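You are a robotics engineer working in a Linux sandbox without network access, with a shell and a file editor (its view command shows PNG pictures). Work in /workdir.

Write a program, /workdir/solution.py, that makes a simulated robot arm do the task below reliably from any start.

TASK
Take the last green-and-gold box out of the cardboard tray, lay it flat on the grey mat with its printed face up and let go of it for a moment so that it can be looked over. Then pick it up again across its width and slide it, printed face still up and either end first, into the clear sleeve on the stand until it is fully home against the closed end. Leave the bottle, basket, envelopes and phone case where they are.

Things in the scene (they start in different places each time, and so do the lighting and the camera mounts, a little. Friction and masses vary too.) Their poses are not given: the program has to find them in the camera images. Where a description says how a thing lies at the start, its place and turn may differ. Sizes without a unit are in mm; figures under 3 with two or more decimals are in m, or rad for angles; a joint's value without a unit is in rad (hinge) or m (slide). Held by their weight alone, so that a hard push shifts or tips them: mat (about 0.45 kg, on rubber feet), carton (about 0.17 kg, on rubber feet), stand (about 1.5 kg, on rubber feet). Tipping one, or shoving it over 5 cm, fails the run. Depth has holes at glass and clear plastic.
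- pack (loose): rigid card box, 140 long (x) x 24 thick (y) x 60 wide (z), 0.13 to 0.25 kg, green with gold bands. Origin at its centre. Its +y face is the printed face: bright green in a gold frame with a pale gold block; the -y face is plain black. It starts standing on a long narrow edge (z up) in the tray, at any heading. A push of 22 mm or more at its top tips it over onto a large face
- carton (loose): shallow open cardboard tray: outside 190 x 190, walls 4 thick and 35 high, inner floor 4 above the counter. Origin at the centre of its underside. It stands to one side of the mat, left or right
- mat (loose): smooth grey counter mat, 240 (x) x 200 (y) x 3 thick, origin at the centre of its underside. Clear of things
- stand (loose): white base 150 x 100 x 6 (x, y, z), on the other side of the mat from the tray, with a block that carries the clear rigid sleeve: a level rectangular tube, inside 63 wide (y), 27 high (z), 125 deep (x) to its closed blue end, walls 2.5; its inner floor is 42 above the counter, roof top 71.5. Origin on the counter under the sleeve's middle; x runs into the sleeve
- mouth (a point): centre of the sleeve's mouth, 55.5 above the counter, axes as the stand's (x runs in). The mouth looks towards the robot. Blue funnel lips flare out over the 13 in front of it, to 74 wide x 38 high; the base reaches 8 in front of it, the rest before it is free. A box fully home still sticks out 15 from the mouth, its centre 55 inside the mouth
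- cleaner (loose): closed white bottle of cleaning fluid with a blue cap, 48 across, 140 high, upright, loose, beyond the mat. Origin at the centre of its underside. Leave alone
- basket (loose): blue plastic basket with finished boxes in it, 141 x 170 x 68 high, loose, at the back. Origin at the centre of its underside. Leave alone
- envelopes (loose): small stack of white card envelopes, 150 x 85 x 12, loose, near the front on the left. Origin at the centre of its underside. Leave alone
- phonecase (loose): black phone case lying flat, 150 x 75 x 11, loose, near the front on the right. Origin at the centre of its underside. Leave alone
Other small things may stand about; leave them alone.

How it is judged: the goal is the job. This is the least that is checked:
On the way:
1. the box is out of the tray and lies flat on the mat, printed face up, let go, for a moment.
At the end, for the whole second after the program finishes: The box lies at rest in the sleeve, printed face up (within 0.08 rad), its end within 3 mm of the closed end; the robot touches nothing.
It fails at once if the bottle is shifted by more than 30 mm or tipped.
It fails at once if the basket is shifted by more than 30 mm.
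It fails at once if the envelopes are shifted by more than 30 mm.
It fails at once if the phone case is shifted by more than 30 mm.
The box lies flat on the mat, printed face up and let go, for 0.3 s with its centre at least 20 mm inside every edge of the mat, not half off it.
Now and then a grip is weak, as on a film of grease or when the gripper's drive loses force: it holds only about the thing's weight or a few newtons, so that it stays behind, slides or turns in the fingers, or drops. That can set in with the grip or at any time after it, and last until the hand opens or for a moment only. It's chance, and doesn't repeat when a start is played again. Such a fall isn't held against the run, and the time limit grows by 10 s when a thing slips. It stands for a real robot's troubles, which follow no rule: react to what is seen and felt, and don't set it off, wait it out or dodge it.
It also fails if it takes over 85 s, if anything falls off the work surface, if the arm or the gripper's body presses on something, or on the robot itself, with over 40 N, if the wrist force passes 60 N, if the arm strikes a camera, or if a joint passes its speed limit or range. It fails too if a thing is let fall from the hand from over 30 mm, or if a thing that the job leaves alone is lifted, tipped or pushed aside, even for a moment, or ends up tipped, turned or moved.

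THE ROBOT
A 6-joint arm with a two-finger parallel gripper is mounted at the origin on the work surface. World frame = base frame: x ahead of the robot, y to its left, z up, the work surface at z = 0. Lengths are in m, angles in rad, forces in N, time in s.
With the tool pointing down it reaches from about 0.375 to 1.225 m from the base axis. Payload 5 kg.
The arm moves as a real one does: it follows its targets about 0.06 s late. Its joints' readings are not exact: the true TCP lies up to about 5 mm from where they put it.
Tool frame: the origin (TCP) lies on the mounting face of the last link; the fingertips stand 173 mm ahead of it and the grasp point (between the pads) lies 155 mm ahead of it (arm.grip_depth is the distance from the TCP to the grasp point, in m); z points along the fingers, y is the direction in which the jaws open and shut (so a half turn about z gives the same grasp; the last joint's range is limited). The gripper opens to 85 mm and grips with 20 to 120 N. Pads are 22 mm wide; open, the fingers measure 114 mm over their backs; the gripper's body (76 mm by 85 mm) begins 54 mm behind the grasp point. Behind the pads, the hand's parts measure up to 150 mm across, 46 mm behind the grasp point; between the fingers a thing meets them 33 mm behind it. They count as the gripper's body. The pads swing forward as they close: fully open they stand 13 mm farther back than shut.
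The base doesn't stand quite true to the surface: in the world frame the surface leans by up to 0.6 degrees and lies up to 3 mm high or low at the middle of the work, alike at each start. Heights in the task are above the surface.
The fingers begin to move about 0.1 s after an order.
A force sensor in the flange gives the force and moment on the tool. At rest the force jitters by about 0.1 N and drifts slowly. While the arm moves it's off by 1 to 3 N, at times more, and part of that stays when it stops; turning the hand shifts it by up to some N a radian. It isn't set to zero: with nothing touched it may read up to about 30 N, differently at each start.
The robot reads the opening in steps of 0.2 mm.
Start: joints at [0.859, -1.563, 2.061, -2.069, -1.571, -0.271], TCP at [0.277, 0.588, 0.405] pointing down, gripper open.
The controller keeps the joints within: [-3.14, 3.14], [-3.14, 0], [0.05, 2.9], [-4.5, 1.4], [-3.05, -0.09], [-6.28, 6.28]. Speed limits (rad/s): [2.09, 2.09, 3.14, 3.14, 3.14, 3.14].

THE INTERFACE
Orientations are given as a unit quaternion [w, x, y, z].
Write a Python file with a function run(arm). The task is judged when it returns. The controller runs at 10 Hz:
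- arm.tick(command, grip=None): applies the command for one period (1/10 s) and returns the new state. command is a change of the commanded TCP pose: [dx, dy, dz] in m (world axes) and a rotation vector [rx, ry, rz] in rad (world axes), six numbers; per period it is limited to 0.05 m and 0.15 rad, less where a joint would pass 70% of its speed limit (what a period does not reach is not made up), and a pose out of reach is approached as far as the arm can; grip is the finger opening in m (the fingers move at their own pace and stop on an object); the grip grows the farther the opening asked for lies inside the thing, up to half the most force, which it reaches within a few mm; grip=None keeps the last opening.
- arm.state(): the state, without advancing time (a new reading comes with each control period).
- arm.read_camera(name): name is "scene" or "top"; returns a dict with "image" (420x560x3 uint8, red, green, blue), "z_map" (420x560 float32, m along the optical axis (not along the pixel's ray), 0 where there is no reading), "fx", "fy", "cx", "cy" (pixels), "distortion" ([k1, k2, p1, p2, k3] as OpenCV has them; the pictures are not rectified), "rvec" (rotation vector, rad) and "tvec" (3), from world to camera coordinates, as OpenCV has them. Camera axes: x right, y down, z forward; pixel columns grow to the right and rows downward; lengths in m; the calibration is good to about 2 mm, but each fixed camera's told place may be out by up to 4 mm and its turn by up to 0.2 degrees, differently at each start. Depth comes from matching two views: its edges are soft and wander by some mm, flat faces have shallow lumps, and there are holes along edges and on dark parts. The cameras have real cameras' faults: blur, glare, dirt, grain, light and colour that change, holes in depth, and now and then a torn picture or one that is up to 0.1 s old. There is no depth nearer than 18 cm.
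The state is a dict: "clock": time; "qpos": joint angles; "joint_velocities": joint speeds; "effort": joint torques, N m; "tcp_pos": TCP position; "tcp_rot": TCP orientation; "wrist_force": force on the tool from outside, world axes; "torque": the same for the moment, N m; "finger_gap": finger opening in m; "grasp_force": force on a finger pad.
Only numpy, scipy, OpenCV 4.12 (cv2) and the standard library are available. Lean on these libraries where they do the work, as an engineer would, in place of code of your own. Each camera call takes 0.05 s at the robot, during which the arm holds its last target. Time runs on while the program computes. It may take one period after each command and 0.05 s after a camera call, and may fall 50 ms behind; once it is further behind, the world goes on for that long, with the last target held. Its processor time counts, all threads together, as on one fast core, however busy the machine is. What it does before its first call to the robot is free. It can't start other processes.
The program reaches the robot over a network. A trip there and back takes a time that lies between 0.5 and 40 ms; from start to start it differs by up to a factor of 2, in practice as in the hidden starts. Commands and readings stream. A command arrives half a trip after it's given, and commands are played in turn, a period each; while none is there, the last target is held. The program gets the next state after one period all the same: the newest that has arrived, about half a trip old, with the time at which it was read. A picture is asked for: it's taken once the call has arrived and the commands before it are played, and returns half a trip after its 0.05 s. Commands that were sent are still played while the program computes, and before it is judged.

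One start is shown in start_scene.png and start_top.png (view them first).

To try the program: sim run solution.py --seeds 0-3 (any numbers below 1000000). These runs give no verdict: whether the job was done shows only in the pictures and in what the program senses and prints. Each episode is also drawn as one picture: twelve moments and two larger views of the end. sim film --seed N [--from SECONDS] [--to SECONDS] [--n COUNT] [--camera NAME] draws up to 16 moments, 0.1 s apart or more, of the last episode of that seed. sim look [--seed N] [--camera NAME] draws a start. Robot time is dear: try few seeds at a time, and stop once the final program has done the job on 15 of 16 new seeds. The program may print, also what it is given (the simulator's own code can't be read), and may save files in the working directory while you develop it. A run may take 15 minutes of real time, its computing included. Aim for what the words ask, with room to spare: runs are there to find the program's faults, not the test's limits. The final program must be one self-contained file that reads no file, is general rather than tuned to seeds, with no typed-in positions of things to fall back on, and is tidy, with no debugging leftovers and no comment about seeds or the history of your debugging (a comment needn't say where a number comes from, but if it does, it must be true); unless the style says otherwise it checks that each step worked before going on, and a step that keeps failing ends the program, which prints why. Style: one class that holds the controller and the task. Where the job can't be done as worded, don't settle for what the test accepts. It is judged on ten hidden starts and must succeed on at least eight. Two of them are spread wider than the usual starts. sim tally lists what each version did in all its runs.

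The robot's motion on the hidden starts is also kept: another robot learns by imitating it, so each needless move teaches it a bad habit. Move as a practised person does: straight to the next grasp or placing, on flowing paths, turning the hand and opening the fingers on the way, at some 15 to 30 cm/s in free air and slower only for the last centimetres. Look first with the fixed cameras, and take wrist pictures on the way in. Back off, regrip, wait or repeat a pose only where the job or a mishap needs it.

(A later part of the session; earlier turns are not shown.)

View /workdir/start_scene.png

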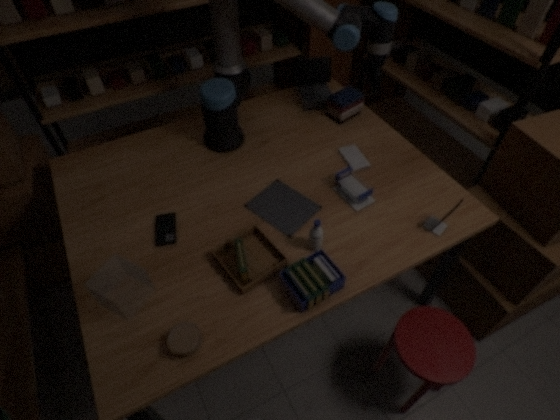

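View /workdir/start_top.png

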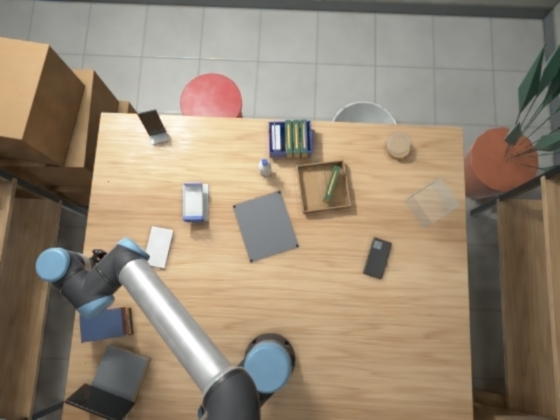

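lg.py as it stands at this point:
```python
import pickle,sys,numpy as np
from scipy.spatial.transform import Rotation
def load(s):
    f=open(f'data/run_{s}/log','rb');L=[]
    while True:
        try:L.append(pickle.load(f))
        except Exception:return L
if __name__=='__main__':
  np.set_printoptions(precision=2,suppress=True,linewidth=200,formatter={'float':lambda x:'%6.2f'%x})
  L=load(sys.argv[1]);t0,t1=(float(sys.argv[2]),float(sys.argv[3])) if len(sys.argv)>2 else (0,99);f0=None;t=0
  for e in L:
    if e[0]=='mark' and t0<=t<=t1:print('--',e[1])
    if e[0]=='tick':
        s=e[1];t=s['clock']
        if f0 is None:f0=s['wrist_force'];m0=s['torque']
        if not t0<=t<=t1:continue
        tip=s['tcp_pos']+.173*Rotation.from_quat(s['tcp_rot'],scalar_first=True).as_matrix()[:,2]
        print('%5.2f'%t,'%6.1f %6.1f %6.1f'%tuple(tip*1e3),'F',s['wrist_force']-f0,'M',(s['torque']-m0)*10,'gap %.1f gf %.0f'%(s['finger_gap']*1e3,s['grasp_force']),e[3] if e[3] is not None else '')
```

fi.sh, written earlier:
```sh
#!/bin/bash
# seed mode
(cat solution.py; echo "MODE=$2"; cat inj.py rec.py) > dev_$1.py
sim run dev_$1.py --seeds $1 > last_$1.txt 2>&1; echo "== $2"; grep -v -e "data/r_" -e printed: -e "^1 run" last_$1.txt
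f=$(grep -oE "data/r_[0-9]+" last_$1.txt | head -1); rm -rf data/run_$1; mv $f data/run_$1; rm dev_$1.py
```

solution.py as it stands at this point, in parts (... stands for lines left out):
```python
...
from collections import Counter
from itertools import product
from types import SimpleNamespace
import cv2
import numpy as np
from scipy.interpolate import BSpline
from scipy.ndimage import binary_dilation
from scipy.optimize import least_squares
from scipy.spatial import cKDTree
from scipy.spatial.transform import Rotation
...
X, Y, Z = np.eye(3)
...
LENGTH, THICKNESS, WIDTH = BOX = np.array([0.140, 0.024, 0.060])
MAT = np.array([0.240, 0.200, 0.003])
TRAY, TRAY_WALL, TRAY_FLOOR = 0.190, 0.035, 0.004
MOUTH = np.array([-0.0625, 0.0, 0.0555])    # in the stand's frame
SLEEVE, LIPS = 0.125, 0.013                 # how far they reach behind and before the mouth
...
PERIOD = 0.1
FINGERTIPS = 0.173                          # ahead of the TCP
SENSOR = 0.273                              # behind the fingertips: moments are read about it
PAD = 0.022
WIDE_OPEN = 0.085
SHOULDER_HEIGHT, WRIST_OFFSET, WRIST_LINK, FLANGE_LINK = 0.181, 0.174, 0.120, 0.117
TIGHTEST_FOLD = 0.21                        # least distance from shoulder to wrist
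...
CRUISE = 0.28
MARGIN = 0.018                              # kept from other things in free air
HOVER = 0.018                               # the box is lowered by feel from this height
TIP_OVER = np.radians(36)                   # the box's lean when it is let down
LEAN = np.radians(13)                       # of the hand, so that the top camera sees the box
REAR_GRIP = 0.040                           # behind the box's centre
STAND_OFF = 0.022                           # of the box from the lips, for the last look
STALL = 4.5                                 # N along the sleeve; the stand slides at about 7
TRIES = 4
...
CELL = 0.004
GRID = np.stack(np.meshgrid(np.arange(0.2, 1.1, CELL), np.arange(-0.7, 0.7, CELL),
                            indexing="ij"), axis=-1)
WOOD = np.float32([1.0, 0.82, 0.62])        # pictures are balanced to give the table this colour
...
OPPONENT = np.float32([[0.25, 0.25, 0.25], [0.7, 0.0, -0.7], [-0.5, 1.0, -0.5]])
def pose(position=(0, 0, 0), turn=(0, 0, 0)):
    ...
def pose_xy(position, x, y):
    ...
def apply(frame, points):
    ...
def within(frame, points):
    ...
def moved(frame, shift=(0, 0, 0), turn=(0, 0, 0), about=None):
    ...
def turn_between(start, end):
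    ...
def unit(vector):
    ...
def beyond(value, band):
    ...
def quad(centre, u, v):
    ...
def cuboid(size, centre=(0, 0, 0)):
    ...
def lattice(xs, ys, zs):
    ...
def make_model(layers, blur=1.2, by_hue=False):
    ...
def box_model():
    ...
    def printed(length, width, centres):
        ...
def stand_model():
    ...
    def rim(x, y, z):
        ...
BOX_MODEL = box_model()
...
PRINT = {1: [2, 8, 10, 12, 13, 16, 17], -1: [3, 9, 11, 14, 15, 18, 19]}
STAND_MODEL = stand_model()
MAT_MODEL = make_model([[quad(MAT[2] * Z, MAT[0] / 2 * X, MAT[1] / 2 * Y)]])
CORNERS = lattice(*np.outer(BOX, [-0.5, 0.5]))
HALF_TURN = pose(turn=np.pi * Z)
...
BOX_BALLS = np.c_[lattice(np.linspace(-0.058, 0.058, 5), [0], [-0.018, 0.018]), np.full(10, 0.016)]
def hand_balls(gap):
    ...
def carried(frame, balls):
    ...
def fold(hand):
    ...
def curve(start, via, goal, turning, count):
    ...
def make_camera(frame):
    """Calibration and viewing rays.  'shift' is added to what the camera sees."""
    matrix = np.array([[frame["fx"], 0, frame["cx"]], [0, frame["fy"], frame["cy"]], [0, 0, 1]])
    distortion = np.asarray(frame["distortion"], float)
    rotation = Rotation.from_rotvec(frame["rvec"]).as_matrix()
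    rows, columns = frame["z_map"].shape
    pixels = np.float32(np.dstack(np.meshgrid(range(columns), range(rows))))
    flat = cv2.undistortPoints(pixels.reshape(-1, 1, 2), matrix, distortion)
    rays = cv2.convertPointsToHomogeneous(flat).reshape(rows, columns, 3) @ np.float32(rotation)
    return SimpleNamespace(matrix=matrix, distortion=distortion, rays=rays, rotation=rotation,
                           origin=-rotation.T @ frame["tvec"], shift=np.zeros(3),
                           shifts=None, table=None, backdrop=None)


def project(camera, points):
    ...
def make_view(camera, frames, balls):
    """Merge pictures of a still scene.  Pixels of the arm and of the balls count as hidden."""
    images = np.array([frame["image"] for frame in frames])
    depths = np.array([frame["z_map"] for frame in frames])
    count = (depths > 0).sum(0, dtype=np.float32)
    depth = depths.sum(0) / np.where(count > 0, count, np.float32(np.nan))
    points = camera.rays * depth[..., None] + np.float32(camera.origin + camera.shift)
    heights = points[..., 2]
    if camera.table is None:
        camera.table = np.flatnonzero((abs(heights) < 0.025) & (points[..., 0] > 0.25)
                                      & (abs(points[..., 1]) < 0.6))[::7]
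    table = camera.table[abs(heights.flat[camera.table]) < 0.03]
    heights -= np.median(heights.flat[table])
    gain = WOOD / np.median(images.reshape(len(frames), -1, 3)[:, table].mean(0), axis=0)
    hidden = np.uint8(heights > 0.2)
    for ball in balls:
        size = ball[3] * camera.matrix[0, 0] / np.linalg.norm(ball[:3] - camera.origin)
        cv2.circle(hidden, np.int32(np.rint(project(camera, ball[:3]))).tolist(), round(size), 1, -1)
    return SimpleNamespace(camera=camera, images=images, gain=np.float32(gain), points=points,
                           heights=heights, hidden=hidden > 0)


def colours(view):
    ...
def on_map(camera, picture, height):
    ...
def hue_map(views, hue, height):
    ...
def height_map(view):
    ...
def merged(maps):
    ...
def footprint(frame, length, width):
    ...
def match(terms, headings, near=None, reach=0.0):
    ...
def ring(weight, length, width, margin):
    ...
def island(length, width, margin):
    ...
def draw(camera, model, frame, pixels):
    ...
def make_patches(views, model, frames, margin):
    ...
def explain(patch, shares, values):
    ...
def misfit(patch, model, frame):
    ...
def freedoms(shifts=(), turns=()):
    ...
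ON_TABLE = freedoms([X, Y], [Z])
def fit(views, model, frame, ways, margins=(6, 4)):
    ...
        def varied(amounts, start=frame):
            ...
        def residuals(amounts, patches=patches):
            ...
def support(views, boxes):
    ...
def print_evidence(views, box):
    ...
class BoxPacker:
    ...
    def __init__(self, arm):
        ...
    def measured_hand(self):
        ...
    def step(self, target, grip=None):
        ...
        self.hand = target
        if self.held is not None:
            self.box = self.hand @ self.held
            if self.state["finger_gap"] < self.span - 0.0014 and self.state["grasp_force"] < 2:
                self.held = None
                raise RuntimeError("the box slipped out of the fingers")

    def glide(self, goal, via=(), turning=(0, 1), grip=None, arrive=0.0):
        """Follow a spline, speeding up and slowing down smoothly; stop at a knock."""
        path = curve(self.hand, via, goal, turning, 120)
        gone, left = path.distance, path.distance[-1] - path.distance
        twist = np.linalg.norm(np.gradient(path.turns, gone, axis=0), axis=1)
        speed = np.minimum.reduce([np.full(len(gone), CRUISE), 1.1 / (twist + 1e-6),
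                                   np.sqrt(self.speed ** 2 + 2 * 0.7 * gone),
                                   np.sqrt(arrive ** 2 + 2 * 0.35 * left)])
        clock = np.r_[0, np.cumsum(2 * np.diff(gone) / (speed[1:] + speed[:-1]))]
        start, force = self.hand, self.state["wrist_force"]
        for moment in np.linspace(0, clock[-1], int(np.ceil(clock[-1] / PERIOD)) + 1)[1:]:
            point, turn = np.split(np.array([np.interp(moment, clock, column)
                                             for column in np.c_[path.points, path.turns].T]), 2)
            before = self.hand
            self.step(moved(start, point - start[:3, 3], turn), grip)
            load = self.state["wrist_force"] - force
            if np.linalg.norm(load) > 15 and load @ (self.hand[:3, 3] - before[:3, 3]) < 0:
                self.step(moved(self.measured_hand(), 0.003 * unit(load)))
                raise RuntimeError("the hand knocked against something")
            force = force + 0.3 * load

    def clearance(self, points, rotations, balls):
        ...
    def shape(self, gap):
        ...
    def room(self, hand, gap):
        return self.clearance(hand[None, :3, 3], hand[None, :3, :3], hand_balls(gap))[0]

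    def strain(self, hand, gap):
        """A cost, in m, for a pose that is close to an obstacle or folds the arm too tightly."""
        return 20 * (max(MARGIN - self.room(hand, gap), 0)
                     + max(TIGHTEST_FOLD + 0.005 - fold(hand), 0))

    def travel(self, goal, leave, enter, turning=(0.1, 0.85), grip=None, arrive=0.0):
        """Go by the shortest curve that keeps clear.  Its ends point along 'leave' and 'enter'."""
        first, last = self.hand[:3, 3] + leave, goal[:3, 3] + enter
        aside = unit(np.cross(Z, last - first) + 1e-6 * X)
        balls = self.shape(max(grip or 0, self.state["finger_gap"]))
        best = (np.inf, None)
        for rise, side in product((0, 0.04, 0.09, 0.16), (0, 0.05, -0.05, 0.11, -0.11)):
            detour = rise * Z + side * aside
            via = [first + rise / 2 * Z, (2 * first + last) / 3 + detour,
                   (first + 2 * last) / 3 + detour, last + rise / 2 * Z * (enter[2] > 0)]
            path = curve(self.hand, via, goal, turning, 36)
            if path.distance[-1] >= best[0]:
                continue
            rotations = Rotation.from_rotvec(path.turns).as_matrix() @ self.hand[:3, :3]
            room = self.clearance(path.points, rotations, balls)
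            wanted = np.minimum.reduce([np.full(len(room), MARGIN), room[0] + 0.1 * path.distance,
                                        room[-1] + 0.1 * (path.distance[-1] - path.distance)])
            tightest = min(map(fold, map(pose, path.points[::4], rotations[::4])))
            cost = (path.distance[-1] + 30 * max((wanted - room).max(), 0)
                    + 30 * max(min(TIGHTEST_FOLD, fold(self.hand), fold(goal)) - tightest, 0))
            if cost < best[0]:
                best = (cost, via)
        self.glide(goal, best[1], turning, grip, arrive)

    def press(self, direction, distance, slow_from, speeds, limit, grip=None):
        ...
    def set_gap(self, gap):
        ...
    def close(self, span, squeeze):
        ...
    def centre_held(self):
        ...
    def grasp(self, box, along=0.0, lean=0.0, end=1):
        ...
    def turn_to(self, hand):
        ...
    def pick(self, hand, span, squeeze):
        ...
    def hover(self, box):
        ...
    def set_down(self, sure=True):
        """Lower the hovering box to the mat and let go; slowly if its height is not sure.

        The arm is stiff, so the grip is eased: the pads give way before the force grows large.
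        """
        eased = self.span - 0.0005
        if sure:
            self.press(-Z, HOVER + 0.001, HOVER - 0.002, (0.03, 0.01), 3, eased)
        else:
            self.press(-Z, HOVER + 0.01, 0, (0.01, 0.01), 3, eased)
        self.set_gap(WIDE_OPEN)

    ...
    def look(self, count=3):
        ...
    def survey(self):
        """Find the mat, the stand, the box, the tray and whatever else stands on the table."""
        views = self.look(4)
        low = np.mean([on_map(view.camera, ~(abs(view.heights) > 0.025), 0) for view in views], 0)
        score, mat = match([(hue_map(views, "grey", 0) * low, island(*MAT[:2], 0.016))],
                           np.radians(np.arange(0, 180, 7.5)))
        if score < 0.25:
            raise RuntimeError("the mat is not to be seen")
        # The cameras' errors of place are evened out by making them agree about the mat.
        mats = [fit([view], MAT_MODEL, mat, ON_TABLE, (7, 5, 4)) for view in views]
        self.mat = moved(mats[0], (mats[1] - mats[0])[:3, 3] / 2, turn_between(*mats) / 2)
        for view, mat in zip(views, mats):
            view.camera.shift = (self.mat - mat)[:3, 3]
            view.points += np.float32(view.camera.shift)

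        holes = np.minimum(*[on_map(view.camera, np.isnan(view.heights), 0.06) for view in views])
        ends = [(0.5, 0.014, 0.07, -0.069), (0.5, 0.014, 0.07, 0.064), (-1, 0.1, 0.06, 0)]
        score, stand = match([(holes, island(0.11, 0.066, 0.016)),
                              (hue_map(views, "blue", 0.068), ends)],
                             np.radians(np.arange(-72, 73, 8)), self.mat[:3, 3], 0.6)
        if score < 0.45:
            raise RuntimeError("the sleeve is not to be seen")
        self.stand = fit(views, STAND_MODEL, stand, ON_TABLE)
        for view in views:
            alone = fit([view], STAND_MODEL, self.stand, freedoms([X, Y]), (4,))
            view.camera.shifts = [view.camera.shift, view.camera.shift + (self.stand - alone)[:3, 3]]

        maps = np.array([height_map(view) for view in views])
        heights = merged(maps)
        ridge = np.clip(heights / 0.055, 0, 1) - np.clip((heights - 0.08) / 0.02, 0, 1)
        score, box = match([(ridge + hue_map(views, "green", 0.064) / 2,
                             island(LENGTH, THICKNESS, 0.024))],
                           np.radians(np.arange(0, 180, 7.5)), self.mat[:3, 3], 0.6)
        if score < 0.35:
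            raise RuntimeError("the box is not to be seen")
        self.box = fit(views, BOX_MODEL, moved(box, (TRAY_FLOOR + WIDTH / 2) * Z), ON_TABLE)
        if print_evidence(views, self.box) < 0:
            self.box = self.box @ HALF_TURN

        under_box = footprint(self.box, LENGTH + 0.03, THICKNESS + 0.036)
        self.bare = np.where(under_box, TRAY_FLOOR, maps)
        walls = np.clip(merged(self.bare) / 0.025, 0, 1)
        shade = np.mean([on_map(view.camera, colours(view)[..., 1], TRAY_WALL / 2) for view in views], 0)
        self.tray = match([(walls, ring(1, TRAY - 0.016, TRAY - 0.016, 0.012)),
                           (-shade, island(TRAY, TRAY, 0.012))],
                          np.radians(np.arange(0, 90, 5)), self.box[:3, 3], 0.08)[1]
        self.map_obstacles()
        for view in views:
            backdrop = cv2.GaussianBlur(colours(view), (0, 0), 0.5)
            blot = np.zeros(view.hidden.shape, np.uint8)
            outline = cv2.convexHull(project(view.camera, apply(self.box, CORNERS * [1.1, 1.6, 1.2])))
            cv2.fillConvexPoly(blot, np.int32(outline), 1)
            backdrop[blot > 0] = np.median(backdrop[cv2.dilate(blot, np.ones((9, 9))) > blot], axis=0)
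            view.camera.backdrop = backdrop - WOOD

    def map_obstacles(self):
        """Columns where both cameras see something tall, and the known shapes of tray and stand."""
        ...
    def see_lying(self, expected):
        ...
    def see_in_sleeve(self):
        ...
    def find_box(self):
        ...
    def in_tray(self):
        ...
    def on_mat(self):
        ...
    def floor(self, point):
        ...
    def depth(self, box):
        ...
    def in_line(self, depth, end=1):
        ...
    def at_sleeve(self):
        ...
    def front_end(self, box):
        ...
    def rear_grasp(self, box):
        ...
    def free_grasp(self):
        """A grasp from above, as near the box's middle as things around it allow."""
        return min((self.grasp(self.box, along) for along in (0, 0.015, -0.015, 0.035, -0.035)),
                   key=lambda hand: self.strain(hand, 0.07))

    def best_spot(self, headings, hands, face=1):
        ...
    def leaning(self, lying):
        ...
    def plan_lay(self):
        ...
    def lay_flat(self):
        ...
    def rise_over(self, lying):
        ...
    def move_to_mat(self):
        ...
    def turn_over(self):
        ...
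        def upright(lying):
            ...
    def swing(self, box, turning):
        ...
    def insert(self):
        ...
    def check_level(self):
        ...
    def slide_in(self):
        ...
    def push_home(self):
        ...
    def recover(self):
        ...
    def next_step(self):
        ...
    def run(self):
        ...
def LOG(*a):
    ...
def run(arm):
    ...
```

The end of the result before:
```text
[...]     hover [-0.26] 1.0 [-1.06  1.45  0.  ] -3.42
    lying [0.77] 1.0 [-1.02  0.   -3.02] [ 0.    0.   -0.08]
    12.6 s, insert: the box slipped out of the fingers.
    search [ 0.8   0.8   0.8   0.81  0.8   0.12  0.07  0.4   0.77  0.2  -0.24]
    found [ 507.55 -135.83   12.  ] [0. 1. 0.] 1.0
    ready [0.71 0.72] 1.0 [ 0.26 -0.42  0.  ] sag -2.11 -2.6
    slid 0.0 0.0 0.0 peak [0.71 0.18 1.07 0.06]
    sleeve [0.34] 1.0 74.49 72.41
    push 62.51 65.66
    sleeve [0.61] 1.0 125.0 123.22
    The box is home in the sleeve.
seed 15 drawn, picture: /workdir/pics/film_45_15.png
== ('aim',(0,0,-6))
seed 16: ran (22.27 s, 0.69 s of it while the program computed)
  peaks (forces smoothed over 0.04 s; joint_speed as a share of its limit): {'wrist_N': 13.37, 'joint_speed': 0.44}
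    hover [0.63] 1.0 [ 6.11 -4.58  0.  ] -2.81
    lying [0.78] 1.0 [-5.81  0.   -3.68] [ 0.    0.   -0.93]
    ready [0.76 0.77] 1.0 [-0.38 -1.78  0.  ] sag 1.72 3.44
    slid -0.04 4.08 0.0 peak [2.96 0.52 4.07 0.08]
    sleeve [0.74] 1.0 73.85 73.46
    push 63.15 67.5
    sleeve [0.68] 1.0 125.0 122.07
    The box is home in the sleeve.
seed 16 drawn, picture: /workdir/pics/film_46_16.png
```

```bash
cd /workdir; python3 lg.py 10 15 20 | awk '$0~/--/ || NR%4==0 || $0 !~ /XX/' | sed -n '1,60p' | cut -c1-120 | awk 'NR<8 || NR>20'; python3 rp.py 15 14 10 | cut -c1-150
```

View /workdir/pics/z.png

```text
15.02  451.2  -59.5   60.7 F [  0.72   1.32  -3.71] M [  0.30   4.07  -6.30] gap 58.6 gf 65 
15.12  452.7  -33.5   58.3 F [  3.64   0.69  -3.88] M [  0.93   3.92  -6.37] gap 58.6 gf 65 
15.22  455.2  -10.4   55.4 F [ -0.73   2.95  -1.79] M [  0.51   3.87  -6.93] gap 58.6 gf 65 
15.32  457.9    9.2   51.6 F [ -0.64   1.68  -3.42] M [  0.76   3.91  -6.79] gap 58.6 gf 65 
15.42  460.3   25.1   46.6 F [  1.76   2.90  -0.87] M [  0.97   3.88  -7.03] gap 58.6 gf 65 
15.52  462.3   36.8   40.3 F [  1.09   1.42  -2.91] M [  0.72   3.88  -6.96] gap 58.6 gf 65 
15.62  463.6   43.9   33.1 F [  0.75   1.09  -1.84] M [  1.15   3.93  -6.71] gap 58.6 gf 65 
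16.82  464.3   47.6   12.7 F [  1.18   1.95  -1.55] M [ -0.18   4.39  -6.82] gap 59.5 gf 23 0.0595
16.92  464.3   47.6   11.7 F [  1.27   1.71  -1.61] M [ -0.13   4.22  -6.74] gap 59.5 gf 23 0.0595
17.02  464.3   47.6   10.7 F [  1.07   1.78  -1.38] M [ -0.01   4.19  -6.77] gap 59.5 gf 23 0.0595
17.12  464.3   47.6    9.7 F [  0.69   1.52  -2.13] M [  0.12   4.05  -6.88] gap 59.5 gf 23 0.0595
17.22  464.3   47.6    8.7 F [  0.69   1.96  -2.00] M [  0.14   3.90  -7.07] gap 59.5 gf 23 0.0595
17.32  464.3   47.6    7.7 F [  0.81   1.77  -2.00] M [  0.23   4.00  -6.69] gap 59.5 gf 23 0.0595
17.42  464.3   47.6    6.7 F [  1.06   1.09  -1.58] M [  0.21   3.87  -6.69] gap 59.5 gf 23 0.0595
17.52  464.3   47.6    5.7 F [  1.19   2.01  -2.59] M [  0.19   4.09  -6.81] gap 59.5 gf 23 0.0595
17.62  464.3   47.6    4.7 F [  0.86   1.41  -2.98] M [  0.21   4.06  -6.84] gap 59.5 gf 23 0.0595
17.72  464.4   47.5    3.9 F [-15.82   5.04  33.66] M [ 10.14  48.83  -5.83] gap 59.7 gf 25 0.0595
17.82  464.4   47.6    4.0 F [ -8.41   3.75  17.12] M [  7.11  31.34  -2.93] gap 59.7 gf 23 
17.92  464.3   47.6    4.5 F [  1.17   1.20  -2.63] M [  0.31   4.06  -6.82] gap 59.7 gf 21 0.085
18.02  464.4   47.5    4.5 F [  0.72   1.41   0.08] M [  0.26   3.92  -6.80] gap 71.3 gf 0 0.085
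18.12  464.3   47.5    5.7 F [  0.34   1.59  -0.93] M [  0.54   3.73  -7.19] gap 84.0 gf 0 
18.22  464.0   47.5   11.1 F [  2.21   1.01  -1.50] M [  0.28   3.92  -6.92] gap 84.9 gf 0 
18.32  462.5   47.1   22.9 F [  0.00   1.09  -0.75] M [  0.30   3.05  -6.91] gap 84.9 gf 0 
18.42  456.2   45.8   37.3 F [  2.79   2.24   0.48] M [  0.21   3.52  -7.22] gap 84.9 gf 0 
18.52  443.5   44.4   47.2 F [  1.21   0.63   0.06] M [  0.63   6.84  -7.06] gap 84.9 gf 0 
18.62  431.6   43.0   53.6 F [  0.80   2.32  -1.10] M [  0.71   8.86  -7.26] gap 84.9 gf 0 
18.72  422.8   41.8   58.2 F [  1.49   2.39  -1.11] M [  1.15   9.08  -7.43] gap 84.9 gf 0 
18.82  416.9   40.9   60.6 F [  1.55   2.40  -0.51] M [  0.69   9.12  -7.25] gap 84.9 gf 0 
18.92  414.0   40.5   60.2 F [  0.23   1.77  -0.03] M [  0.86   9.20  -7.81] gap 84.9 gf 0 
-- see_lying
-- look
19.02  413.6   40.4   59.2 F [  1.33   1.35  -0.18] M [  0.60   8.95  -7.33] gap 84.9 gf 0 
-- insert
-- pick
19.48  414.1   40.6   58.0 F [  1.73   1.00   1.23] M [  0.73   8.94  -7.33] gap 84.9 gf 0 0.085
19.58  415.7   41.5   52.6 F [  1.29   2.27   0.61] M [  0.78   8.64  -7.69] gap 84.9 gf 0 0.085
19.68  418.5   42.9   41.3 F [  1.58   3.07   1.03] M [  0.82   8.76  -7.71] gap 84.9 gf 0 0.085
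19.78  421.3   44.2   28.0 F [  0.69   2.52  -0.03] M [  1.07   9.09  -8.13] gap 84.9 gf 0 0.085
19.88  423.6   44.9   17.5 F [  2.62   1.19  -0.03] M [  1.20   9.18  -7.75] gap 84.9 gf 0 0.085
19.98  425.2   45.1   10.4 F [  1.46   0.08  -0.12] M [  1.15   8.85  -7.77] gap 84.9 gf 0 0.085
15 hover [-0.26] ev 1.00 | scn +1 c 0.031 sz 1.1 1.1 cl 1.00 | top +1 c 0.163 sz 25.1 22.4 cl 1.00
15 see_lying [0.77] ev 1.00 | scn +1 c 0.309 sz 40.7 40.7 cl 1.00 | top +1 c 0.305 sz 6.7 6.7 cl 0.82
15 find_box [0.66] ev 1.00 | scn +1 c 0.314 sz 53.1 53.1 cl 1.00
15 check_level [0.71] ev 1.00 | scn +1 c 0.317 sz 51.8 51.8 cl 1.00 | top +1 c 0.235 sz 4.4 4.4 cl 1.00
15 see_in_sleeve [0.34] ev 1.00 | scn +1 c 0.190 sz 43.8 43.8 cl 1.00 | top +1 c 0.155 sz 3.4 3.4 cl 1.00
15 see_in_sleeve [0.67] ev 1.00 | scn +1 c 0.249 sz 65.7 65.5 cl 1.00 | top +1 c 0.180 sz 54.0 52.7 cl 1.00
14 find_box [-1.05] ev 0.54 | scn -1 c 0.007 sz 35.3 35.1 cl 1.00 | top +1 c 0.016 sz 3.6 3.6 cl 1.00
14 hover [0.48] ev 1.00 | scn +1 c -0.002 sz 0.9 0.9 cl 0.90 | top +1 c 0.115 sz 32.3 32.1 cl 1.00
14 see_lying [0.74] ev 1.00 | scn +1 c 0.314 sz 31.0 27.7 cl 1.00 | top +1 c 0.295 sz 14.7 14.7 cl 0.93
14 check_level [0.79] ev 1.00 | scn +1 c 0.281 sz 45.6 45.6 cl 1.00 | top +1 c 0.252 sz 26.2 26.2 cl 1.00
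14 see_in_sleeve [0.49] ev 1.00 | scn +1 c 0.149 sz 35.3 35.3 cl 1.00 | top +1 c 0.112 sz 4.6 4.6 cl 1.00
14 see_in_sleeve [0.71] ev 1.00 | scn +1 c 0.212 sz 56.6 56.1 cl 1.00 | top +1 c 0.182 sz 58.5 57.2 cl 1.00
10 find_box [-0.29] ev -0.05 | scn -1 c 0.049 sz 5.8 5.8 cl 0.61
10 see_lying [0.56] ev 1.00 | scn +1 c 0.098 sz 36.3 35.2 cl 1.00 | top +1 c 0.182 sz 14.4 14.4 cl 0.99
10 check_level [0.54] ev 1.00 | scn +1 c 0.061 sz 35.8 35.8 cl 1.00 | top +1 c 0.264 sz 7.8 7.8 cl 1.00
10 see_in_sleeve [0.66] ev 0.27 | scn +1 c 0.032 sz 25.3 25.3 cl 1.00 | top +1 c 0.172 sz 4.1 4.1 cl 1.00
10 see_in_sleeve [0.67] ev 1.00 | scn +1 c 0.184 sz 43.0 42.4 cl 1.00 | top +1 c 0.178 sz 53.9 53.1 cl 1.00
```

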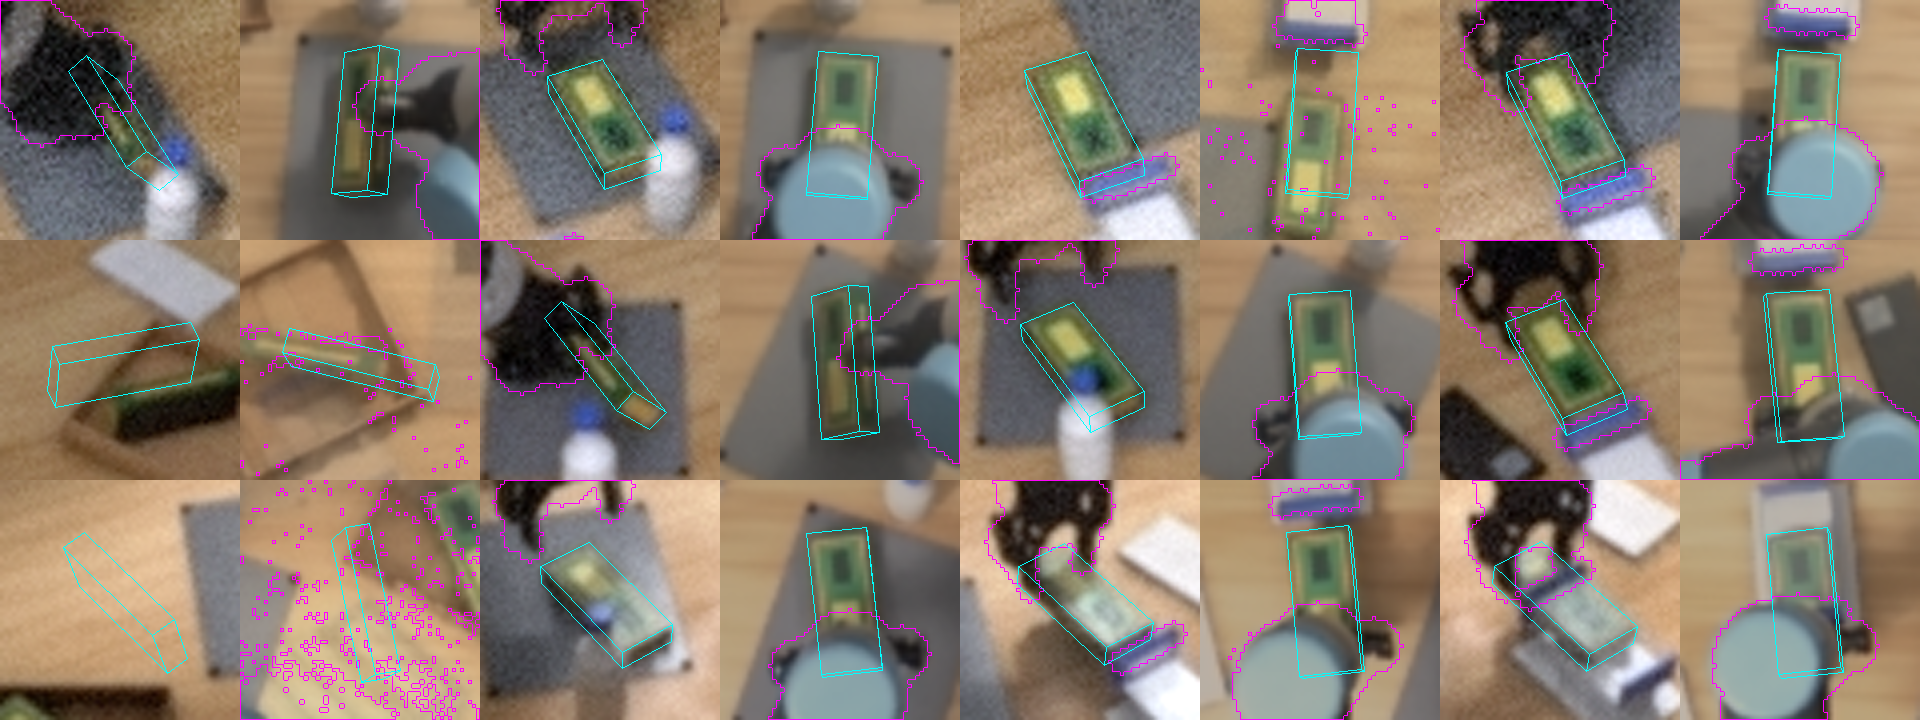

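```bash
cd /workdir; python3 - <<'E'
exec(open('ed.py').read())
rep("eased = self.span - 0.0005","eased = self.span - 0.0003")
rep("table=None, backdrop=None)","table=None, backdrop=None, blocked=False)")
rep("hidden = np.uint8(heights > 0.2)","hidden = np.uint8((heights > 0.2) | camera.blocked)")
rep('''            view.camera.backdrop = backdrop - WOOD
''','''            view.camera.backdrop = backdrop - WOOD
            tall = (view.heights > 0.095) & ~binary_dilation(view.hidden, iterations=6)
            view.camera.blocked = binary_dilation(tall, iterations=4)
''')
rep('''        return min((self.grasp(self.box, along) for along in (0, 0.015, -0.015, 0.035, -0.035)),
                   key=lambda hand: self.strain(hand, 0.07))''','''        return self.grasp(self.box, min((0, 0.015, -0.015, 0.035, -0.035), key=lambda along: (
            3 * abs(along) + self.strain(self.grasp(self.box, along), 0.07))))''')
rep(", grip=None, arrive=0.0)",", grip=None)",2)
rep("np.sqrt(arrive ** 2 + 2 * 0.35 * left)","np.sqrt(2 * 0.35 * left)")
rep("turning, grip, arrive)","turning, grip)")
save()
E
./fi.sh 13 "('aim',(0,13,0))"; ./fi.sh 17 "('weak',1,5,2,3)"; ./fi.sh 18 "('weak',1,5,2,3)"; ./fi.sh 19 "('weak',1,10,2,3)"; ./fi.sh 20 "('weak',2,27,30,0.4)";  ./fi.sh 21 "('weak',2,1,40,0.0)"
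```

```text
== ('aim',(0,13,0))
seed 13: ran (23.87 s, 0.87 s of it while the program computed)
  peaks (forces smoothed over 0.04 s; joint_speed as a share of its limit): {'wrist_N': 12.26, 'joint_speed': 0.39}
    hover [0.61] 1.0 [ 3.72 -1.8   0.  ] -0.33
    lying [0.87] 1.0 [-3.63  0.   -5.47] [ 0.    0.   -0.36]
    ready [0.84 0.85] 1.0 [-3.28  0.52  0.  ] sag 4.07 3.31
    snag -0.01 6.69 -0.24 0.19
    slid -9.04 0.34 0.13 peak [8.12 4.25 2.66 0.2 ]
    sleeve [0.7] 1.0 70.95 70.86
    push 66.05 67.76
    sleeve [0.63] 1.0 125.0 124.85
    The box is home in the sleeve.
seed 13 drawn, picture: /workdir/pics/film_47_13.png
== ('weak',1,5,2,3)
seed 17: ran (46.48 s, 1.97 s of it while the program computed)
  peaks (forces smoothed over 0.04 s; joint_speed as a share of its limit): {'wrist_N': 26.42, 'joint_speed': 0.42}
    6.8 s, lay_flat: the box slipped out of the fingers.
    search [0.57 0.57 0.57 0.55 0.55 0.25 0.14 0.33 0.42 0.23]
    found [ 535.78 -276.88   16.  ] [ 0. -1.  0.] 1.0
    lying [0.47] 1.0 [-2.42  0.   -2.14] [ 0.    0.   -0.36]
    ready [0.82 0.83] 1.0 [-0.74 -1.76  0.  ] sag -0.17 1.71
    slid 1.27 -0.21 0.0 peak [1.7  3.69 1.89 0.13]
    sleeve [0.78] 1.0 73.5 73.91
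    push 63.5 65.96
    sleeve [0.79] 1.0 125.0 123.32
    The box is home in the sleeve.
seed 17 drawn, picture: /workdir/pics/film_48_17.png
== ('weak',1,5,2,3)
seed 18: ran (31.21 s, 1.52 s of it while the program computed)
  peaks (forces smoothed over 0.04 s; joint_speed as a share of its limit): {'wrist_N': 12.9, 'joint_speed': 0.51}
    5.2 s, lay_flat: the box slipped out of the fingers.
    search [0.52 0.7  0.7  0.48 0.7  0.26 0.34 0.31 0.68 0.08]
    found [608.52 247.36  31.73] [-0.25  0.96  0.14] 1.0
    lying [0.77] 1.0 [ 7.57  0.   -2.94] [ 0.    0.   -0.71]
    ready [0.8  0.81] 1.0 [-2.   -0.51  0.  ] sag 4.29 5.8
    snag 0.0 6.72 -0.4 -0.01
    slid -0.01 3.53 -0.07 peak [12.51  0.55  5.33  0.06]
    sleeve [0.66] 1.0 72.23 71.1
    push 64.77 65.54
    sleeve [0.61] 1.0 125.0 122.14
    The box is home in the sleeve.
seed 18 drawn, picture: /workdir/pics/film_49_18.png
== ('weak',1,10,2,3)
seed 19: ran (28.83 s, 1.36 s of it while the program computed)
  peaks (forces smoothed over 0.04 s; joint_speed as a share of its limit): {'wrist_N': 11.51, 'joint_speed': 0.6}
    5.7 s, lay_flat: the box slipped out of the fingers.
    search [0.35 0.42 0.47 0.48 0.53 0.71 0.73 0.73 0.73 0.55]
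    found [466.09 170.91  30.  ] [0. 0. 1.] 0.59
    hover [0.54] 1.0 [-2.27 -0.3   0.  ] -1.63
    lying [0.81] 1.0 [-0.64  0.   -0.34] [0.  0.  0.2]
    ready [0.66 0.69] 1.0 [-0.73 -0.59  0.  ] sag -5.23 -5.24
    slid -0.0 -0.07 0.0 peak [0.56 0.11 1.43 0.02]
    sleeve [0.43] 1.0 73.51 72.79
    push 63.49 66.3
    sleeve [0.74] 1.0 125.0 125.12
    The box is home in the sleeve.
seed 19 drawn, picture: /workdir/pics/film_50_19.png
== ('weak',2,27,30,0.4)
seed 20: ran (22.55 s, 0.79 s of it while the program computed)
  peaks (forces smoothed over 0.04 s; joint_speed as a share of its limit): {'wrist_N': 11.38, 'joint_speed': 0.47}
    hover [0.63] 1.0 [ -8.61 -10.32   0.  ] -1.39
    lying [0.58] 1.0 [ 7.81  0.   -8.47] [ 0.    0.   -1.38]
    ready [0.56 0.59] 1.0 [-6.75 -8.01  0.  ] sag 6.32 6.67
    slid -2.46 -0.23 0.0 peak [2.86 4.09 1.89 0.11]
    sleeve [0.41] 1.0 67.49 66.35
    push 69.51 74.19
    sleeve [0.56] 1.0 125.0 122.93
    The box is home in the sleeve.
seed 20 drawn, picture: /workdir/pics/film_51_20.png
== ('weak',2,1,40,0.0)
seed 21: ran (29.38 s, 0.72 s of it while the program computed)
  peaks (forces smoothed over 0.04 s; joint_speed as a share of its limit): {'wrist_N': 13.2, 'joint_speed': 0.46}
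    hover [0.39] 1.0 [ 1.58 -0.19  0.  ] -2.5
    lying [0.72] 1.0 [-2.23  0.   -0.43] [ 0.    0.   -0.49]
    ready [0.59 0.77] 1.0 [-11.49  -3.86   0.  ] sag 34.98 22.3
    13.6 s, insert: the box has turned in the fingers.
    16.8 s, recover: the box slipped out of the fingers.
    lying [0.76] 1.0 [3.53 0.   1.22] [ 0.    0.   -0.58]
    ready [0.73 0.74] 1.0 [-2.09  0.89  0.  ] sag 0.02 2.54
    slid 1.4 0.06 0.0 peak [0.96 2.95 1.61 0.08]
    sleeve [0.76] 1.0 72.15 71.65
    push 64.85 63.25
    sleeve [0.67] 1.0 125.0 123.87
    The box is home in the sleeve.
seed 21 drawn, picture: /workdir/pics/film_52_21.png
```

```bash
cd /workdir; python3 lg.py 18 15.5 25.8 | cut -c1-112; python3 rp.py 18 20 | cut -c1-150
```

View /workdir/pics/z.png

```text
15.54  441.0 -107.9   11.8 F [  2.70  -5.04  -0.94] M [ -0.42  -0.78  -7.51] gap 59.7 gf 12 0.059699999999999996
15.64  441.0 -107.9   10.8 F [  2.89  -4.47  -0.99] M [ -0.29  -0.67  -7.36] gap 59.7 gf 12 0.059699999999999996
15.74  441.0 -107.9    9.8 F [  3.02  -4.76  -0.80] M [ -0.29  -0.88  -7.37] gap 59.7 gf 12 0.059699999999999996
15.84  441.0 -107.9    8.8 F [  2.73  -4.76  -0.87] M [ -0.32  -0.77  -7.34] gap 59.7 gf 12 0.059699999999999996
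15.94  441.0 -107.9    7.8 F [  2.88  -4.60  -1.18] M [ -0.28  -0.79  -7.37] gap 59.7 gf 12 0.059699999999999996
16.04  441.0 -107.9    6.8 F [  2.74  -4.61  -1.23] M [ -0.41  -0.56  -7.21] gap 59.7 gf 12 0.059699999999999996
16.14  441.0 -107.9    5.8 F [  3.13  -4.82  -0.07] M [ -0.42   0.07  -6.93] gap 59.7 gf 12 0.059699999999999996
16.24  441.0 -108.0    4.8 F [  1.33  -5.27   2.27] M [ -0.31   3.40  -6.90] gap 59.7 gf 12 0.059699999999999996
16.34  441.0 -108.0    4.7 F [  2.84  -5.39   0.17] M [ -0.67  -0.42  -7.21] gap 59.7 gf 12 
16.44  441.1 -108.0    5.3 F [  2.30  -5.05  -1.24] M [ -0.16  -0.43  -7.48] gap 59.7 gf 11 0.085
16.54  441.1 -108.0    5.4 F [  2.55  -5.47  -0.13] M [ -0.39  -0.73  -7.64] gap 71.3 gf 0 0.085
16.64  441.0 -107.9    6.7 F [  2.60  -5.93   0.79] M [ -0.16  -0.73  -7.59] gap 84.2 gf 0 
16.74  440.8 -107.9   12.6 F [  3.18  -6.23  -1.82] M [ -0.25  -0.81  -7.52] gap 84.9 gf 0 
16.84  439.5 -108.3   25.4 F [  3.90  -5.20  -1.56] M [ -0.22  -1.63  -7.28] gap 84.9 gf 0 
16.94  433.6 -108.8   40.0 F [  3.03  -4.12   0.36] M [ -0.04  -0.10  -7.22] gap 84.9 gf 0 
17.04  423.1 -108.7   49.8 F [  2.18  -4.08   0.05] M [  0.50   2.88  -6.93] gap 84.9 gf 0 
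17.14  414.3 -108.8   56.3 F [  2.84  -4.09  -0.28] M [  0.42   3.81  -7.03] gap 84.9 gf 0 
17.24  408.3 -109.2   60.1 F [  4.04  -4.47  -0.29] M [  0.63   4.01  -6.92] gap 84.9 gf 0 
17.34  405.3 -109.4   60.3 F [  4.00  -5.24   0.13] M [  0.49   4.29  -6.65] gap 84.9 gf 0 
-- see_lying
-- look
17.44  404.9 -109.4   59.3 F [  3.87  -5.68   0.22] M [  0.20   3.65  -6.99] gap 84.9 gf 0 
-- insert
-- pick
17.95  405.1 -109.4   58.0 F [  4.10  -5.05   0.98] M [  0.40   3.48  -7.09] gap 84.9 gf 0 0.085
18.05  405.8 -109.8   52.4 F [  3.83  -5.12   0.99] M [  0.20   3.40  -7.12] gap 84.9 gf 0 0.085
18.15  407.2 -110.0   41.0 F [  3.97  -4.06   3.52] M [  0.14   3.56  -7.18] gap 84.9 gf 0 0.085
18.25  409.1 -110.1   27.8 F [  3.07  -5.98   2.63] M [  0.13   3.49  -7.05] gap 84.9 gf 0 0.085
18.35  410.9 -110.0   17.3 F [  3.56  -5.21   0.40] M [  0.48   3.66  -7.25] gap 84.9 gf 0 0.085
18.45  412.4 -110.0   10.3 F [  3.92  -5.98   0.52] M [  0.28   3.47  -7.04] gap 84.9 gf 0 0.085
18.55  413.2 -109.9    6.6 F [  3.03  -5.45   0.29] M [  0.41   3.69  -7.46] gap 84.9 gf 0 0.085
-- close
18.65  413.5 -110.0    5.5 F [  3.31  -5.31   0.80] M [  0.26   3.49  -7.14] gap 84.9 gf 0 0.06
18.75  413.5 -110.0    5.5 F [  3.15  -5.54   0.77] M [  0.38   3.59  -7.17] gap 74.0 gf 0 0.06
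18.85  413.5 -110.0    5.7 F [  3.07  -4.51   0.58] M [  1.66   3.81  -6.74] gap 60.6 gf 0 0.059
18.95  413.4 -109.9    6.1 F [  3.74  -4.23  -0.21] M [  1.32   3.68  -6.60] gap 59.5 gf 26 0.057999999999999996
19.05  413.3 -109.9    6.5 F [  4.39  -4.58  -0.72] M [  0.49   4.60  -6.91] gap 58.8 gf 50 0.056999999999999995
19.15  413.1 -109.9    6.8 F [  3.95  -4.74  -1.23] M [  0.41   5.51  -6.96] gap 58.6 gf 65 0.055999999999999994
19.25  413.1 -110.0    7.1 F [  3.95  -4.02  -0.47] M [  0.77   3.78  -6.80] gap 59.2 gf 33 
19.35  413.1 -109.9    8.2 F [  4.11  -5.14  -0.86] M [  0.60   3.81  -7.08] gap 59.5 gf 26 
19.45  413.1 -110.1   13.2 F [  4.69  -5.27  -1.27] M [  0.95   4.12  -6.88] gap 59.5 gf 25 
19.55  413.8 -111.3   23.8 F [  4.63  -7.28  -2.45] M [  0.79   5.97  -7.40] gap 58.3 gf 68 
19.65  417.6 -117.5   37.6 F [  2.48  -4.26  -1.76] M [  2.04   6.42  -6.38] gap 58.3 gf 68 
19.75  426.9 -132.7   46.8 F [  4.97  -4.57   0.00] M [  1.48   5.40  -6.86] gap 58.3 gf 68 
19.85  437.7 -150.9   47.8 F [  2.45  -4.64  -1.91] M [  0.04   5.15  -7.12] gap 58.3 gf 68 
19.95  447.2 -166.5   47.6 F [  4.85  -4.87  -0.17] M [ -0.03   5.34  -6.81] gap 58.3 gf 68 
20.05  456.4 -178.4   47.6 F [  2.38  -4.80  -0.16] M [ -0.51   5.56  -7.44] gap 58.3 gf 68 
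20.15  466.3 -185.4   47.6 F [  3.64  -5.80  -0.36] M [ -0.50   5.46  -7.37] gap 58.3 gf 68 
20.25  475.1 -188.2   47.6 F [  3.72  -5.21  -1.61] M [ -0.15   5.21  -7.42] gap 58.3 gf 68 
20.35  481.3 -188.9   47.6 F [  4.98  -5.63  -1.43] M [  0.24   5.16  -7.21] gap 58.3 gf 68 
20.45  484.7 -188.9   47.6 F [  3.46  -4.71  -1.14] M [  0.20   5.13  -7.09] gap 58.3 gf 68 
-- check_level
-- look
20.55  485.8 -188.8   47.6 F [  3.75  -4.35  -0.67] M [  0.21   5.26  -6.99] gap 58.3 gf 68 
-- slide_in
21.09  486.8 -188.5   47.5 F [  3.72  -4.38  -1.44] M [  0.29   5.72  -6.99] gap 58.3 gf 68 
21.19  490.9 -188.1   47.5 F [  3.33  -5.36  -1.78] M [  0.63   6.16  -7.26] gap 58.3 gf 68 
21.29  496.7 -187.9   47.5 F [  2.87  -4.24   0.18] M [  0.09   5.34  -7.02] gap 58.3 gf 68 
21.39  501.9 -187.7   47.6 F [  3.37  -6.58  -1.09] M [  0.12   5.24  -7.32] gap 58.3 gf 68 
21.49  505.5 -187.6   47.6 F [  3.19  -5.19  -1.43] M [  0.35   5.25  -7.20] gap 58.3 gf 68 
21.59  508.2 -187.4   47.6 F [  3.58  -5.31  -1.27] M [  0.38   5.47  -7.25] gap 58.3 gf 68 
21.69  510.7 -187.3   47.6 F [  3.37  -4.56  -1.02] M [  0.23   5.35  -7.17] gap 58.3 gf 68 
21.79  513.2 -187.3   47.6 F [  2.73  -5.54   0.57] M [  0.32   6.53  -6.82] gap 58.3 gf 68 
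21.89  515.8 -187.2   47.7 F [  0.73  -5.02   2.00] M [  0.62   8.31  -6.97] gap 58.3 gf 68 
21.99  518.0 -187.2   47.9 F [ -1.34  -5.25   3.73] M [  0.79   9.22  -7.06] gap 58.3 gf 68 
22.09  519.2 -187.2   48.5 F [ -0.74  -5.49   4.18] M [  0.54   9.00  -6.95] gap 58.3 gf 69 
22.19  519.3 -187.2   49.2 F [  1.88  -5.33   1.61] M [  0.21   5.84  -7.16] gap 58.3 gf 68 
22.29  520.2 -187.1   49.8 F [  0.54  -5.76   1.81] M [  0.46   8.33  -7.23] gap 58.3 gf 68 
22.39  522.3 -187.0   50.2 F [ -8.72  -5.07   4.13] M [ -0.71  30.58  -7.52] gap 58.3 gf 69 
22.49  523.1 -186.9   50.4 F [ -6.39  -5.96   3.60] M [ -1.04  26.44  -7.71] gap 58.3 gf 69 
22.59  523.2 -186.9   51.2 F [ -3.18  -6.00   1.33] M [ -1.35  20.66  -7.89] gap 58.3 gf 69 
22.69  523.3 -186.9   51.8 F [ -1.32  -5.97  -0.59] M [ -0.85  17.43  -7.95] gap 58.3 gf 68 
22.79  523.3 -186.9   51.9 F [ -0.96  -5.84  -1.00] M [ -1.05  16.63  -7.99] gap 58.3 gf 68 
22.89  523.3 -186.8   51.9 F [ -2.19  -5.98  -0.48] M [ -1.70  20.01  -8.26] gap 58.3 gf 68 
22.99  523.4 -186.8   51.8 F [ -3.56  -6.12   0.48] M [ -1.71  22.56  -8.34] gap 58.3 gf 68 
23.09  523.3 -186.9   51.9 F [ -3.06  -5.75  -0.30] M [ -1.42  22.28  -7.88] gap 58.3 gf 68 
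23.19  523.3 -186.9   51.9 F [ -3.47  -6.23  -0.34] M [ -1.17  22.11  -8.07] gap 58.3 gf 68 
23.29  523.3 -186.9   51.9 F [ -3.13  -6.42  -0.35] M [ -1.39  22.47  -7.95] gap 58.3 gf 68 
23.39  522.7 -187.0   52.3 F [  4.33  -4.93  -2.29] M [  0.56   5.29  -6.96] gap 58.3 gf 68 
23.49  519.6 -187.1   53.5 F [  2.96  -4.75  -0.56] M [  0.21   4.91  -7.04] gap 58.3 gf 68 
23.59  515.1 -187.2   55.0 F [  3.95  -5.98  -0.44] M [  0.38   5.90  -6.96] gap 58.3 gf 68 
23.69  512.5 -187.3   55.9 F [  3.94  -5.08  -0.90] M [  0.44   5.82  -6.84] gap 58.3 gf 68 
23.79  512.7 -187.3   56.1 F [  4.00  -5.88  -1.14] M [  0.47   6.25  -6.97] gap 58.3 gf 68 
23.89  515.1 -187.3   56.2 F [  3.59  -4.96  -1.94] M [  0.46   5.61  -7.06] gap 58.3 gf 68 
23.99  517.6 -187.2   56.2 F [  3.80  -5.39  -1.99] M [  0.39   5.61  -6.98] gap 58.3 gf 68 
24.09  520.1 -187.1   56.2 F [  3.10  -5.64  -1.70] M [  0.36   6.87  -7.16] gap 58.3 gf 68 
24.19  522.5 -186.9   56.0 F [  4.00  -4.60  -2.84] M [  1.50   8.58  -6.95] gap 58.3 gf 68 
24.29  525.0 -186.8   56.0 F [  2.74  -5.20  -2.47] M [  0.42   9.14  -7.05] gap 58.3 gf 68 
24.39  527.4 -186.7   55.9 F [  3.42  -4.81  -3.12] M [  0.51   9.67  -7.38] gap 58.3 gf 68 
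24.49  530.2 -186.5   55.8 F [  1.79  -5.36  -2.42] M [  0.29   9.97  -7.42] gap 58.3 gf 68 
24.59  533.8 -186.4   55.7 F [  2.08  -4.93  -3.92] M [  0.49  10.91  -7.35] gap 58.3 gf 68 
24.69  538.6 -186.2   55.5 F [  2.64  -5.26  -4.40] M [  0.72  12.04  -7.13] gap 58.3 gf 68 
24.79  544.8 -185.9   55.1 F [  2.61  -4.45  -2.84] M [  0.33  12.47  -7.25] gap 58.3 gf 68 
24.89  552.2 -185.6   54.8 F [  2.78  -4.46  -5.41] M [  0.34  14.48  -6.86] gap 58.3 gf 68 
24.99  559.6 -185.3   54.4 F [  2.25  -5.43  -6.28] M [  0.56  16.37  -7.45] gap 58.3 gf 68 
25.09  567.1 -185.0   53.7 F [  1.84  -6.09  -5.40] M [  0.60  15.52  -7.42] gap 58.3 gf 68 
25.19  574.5 -184.7   52.9 F [  0.28  -5.52  -5.97] M [  0.57  19.51  -7.39] gap 58.3 gf 67 
25.29  581.2 -184.4   52.3 F [  0.41  -4.60  -5.23] M [  0.48  17.93  -7.19] gap 58.3 gf 68 
25.39  586.3 -184.2   51.6 F [ -1.49  -4.49  -5.70] M [  0.80  17.65  -7.27] gap 58.3 gf 68 
25.49  590.0 -184.1   51.1 F [  1.29  -3.91  -2.46] M [  1.02  11.26  -7.08] gap 58.3 gf 68 
25.59  592.6 -184.1   50.9 F [  0.99  -5.69  -1.69] M [  0.86  10.43  -7.22] gap 58.3 gf 68 
-- see_in_sleeve
-- look
25.69  594.5 -184.0   50.8 F [  0.78  -4.67  -2.29] M [  0.49  12.32  -7.36] gap 58.3 gf 68 
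-- push_home
18 find_box [-0.62] ev -0.66 | scn -1 c 0.221 sz 12.4 12.3 cl 1.00 | top +1 c 0.067 sz 9.7 9.7 cl 0.79
18 see_lying [0.75] ev 1.00 | scn +1 c 0.132 sz 44.1 43.5 cl 1.00 | top +1 c 0.236 sz 19.8 7.6 cl 0.93
18 check_level [0.8] ev 1.00 | scn +1 c 0.207 sz 53.7 53.1 cl 1.00 | top +1 c 0.166 sz 19.2 5.1 cl 1.00
18 see_in_sleeve [0.66] ev 1.00 | scn +1 c 0.209 sz 57.3 46.3 cl 1.00 | top +1 c 0.153 sz 15.8 3.6 cl 0.58
18 see_in_sleeve [0.61] ev 1.00 | scn +1 c 0.150 sz 66.8 66.8 cl 1.00 | top +1 c 0.154 sz 53.0 53.0 cl 0.68
20 hover [0.63] ev 1.00 | scn +1 c 0.362 sz 41.1 40.6 cl 1.00 | top +1 c 0.250 sz 23.1 23.1 cl 1.00
20 see_lying [0.57] ev 1.00 | scn +1 c 0.237 sz 41.7 41.3 cl 1.00 | top +1 c 0.198 sz 19.9 7.3 cl 1.00
20 check_level [0.55] ev 1.00 | scn +1 c 0.312 sz 48.7 48.7 cl 1.00 | top +1 c 0.221 sz 20.0 5.5 cl 1.00
20 see_in_sleeve [0.52] ev 1.00 | scn +1 c 0.259 sz 50.3 43.6 cl 1.00 | top +1 c 0.172 sz 16.4 3.7 cl 1.00
20 see_in_sleeve [0.63] ev 1.00 | scn +1 c 0.299 sz 59.5 59.5 cl 1.00 | top +1 c 0.236 sz 54.2 54.2 cl 1.00
```

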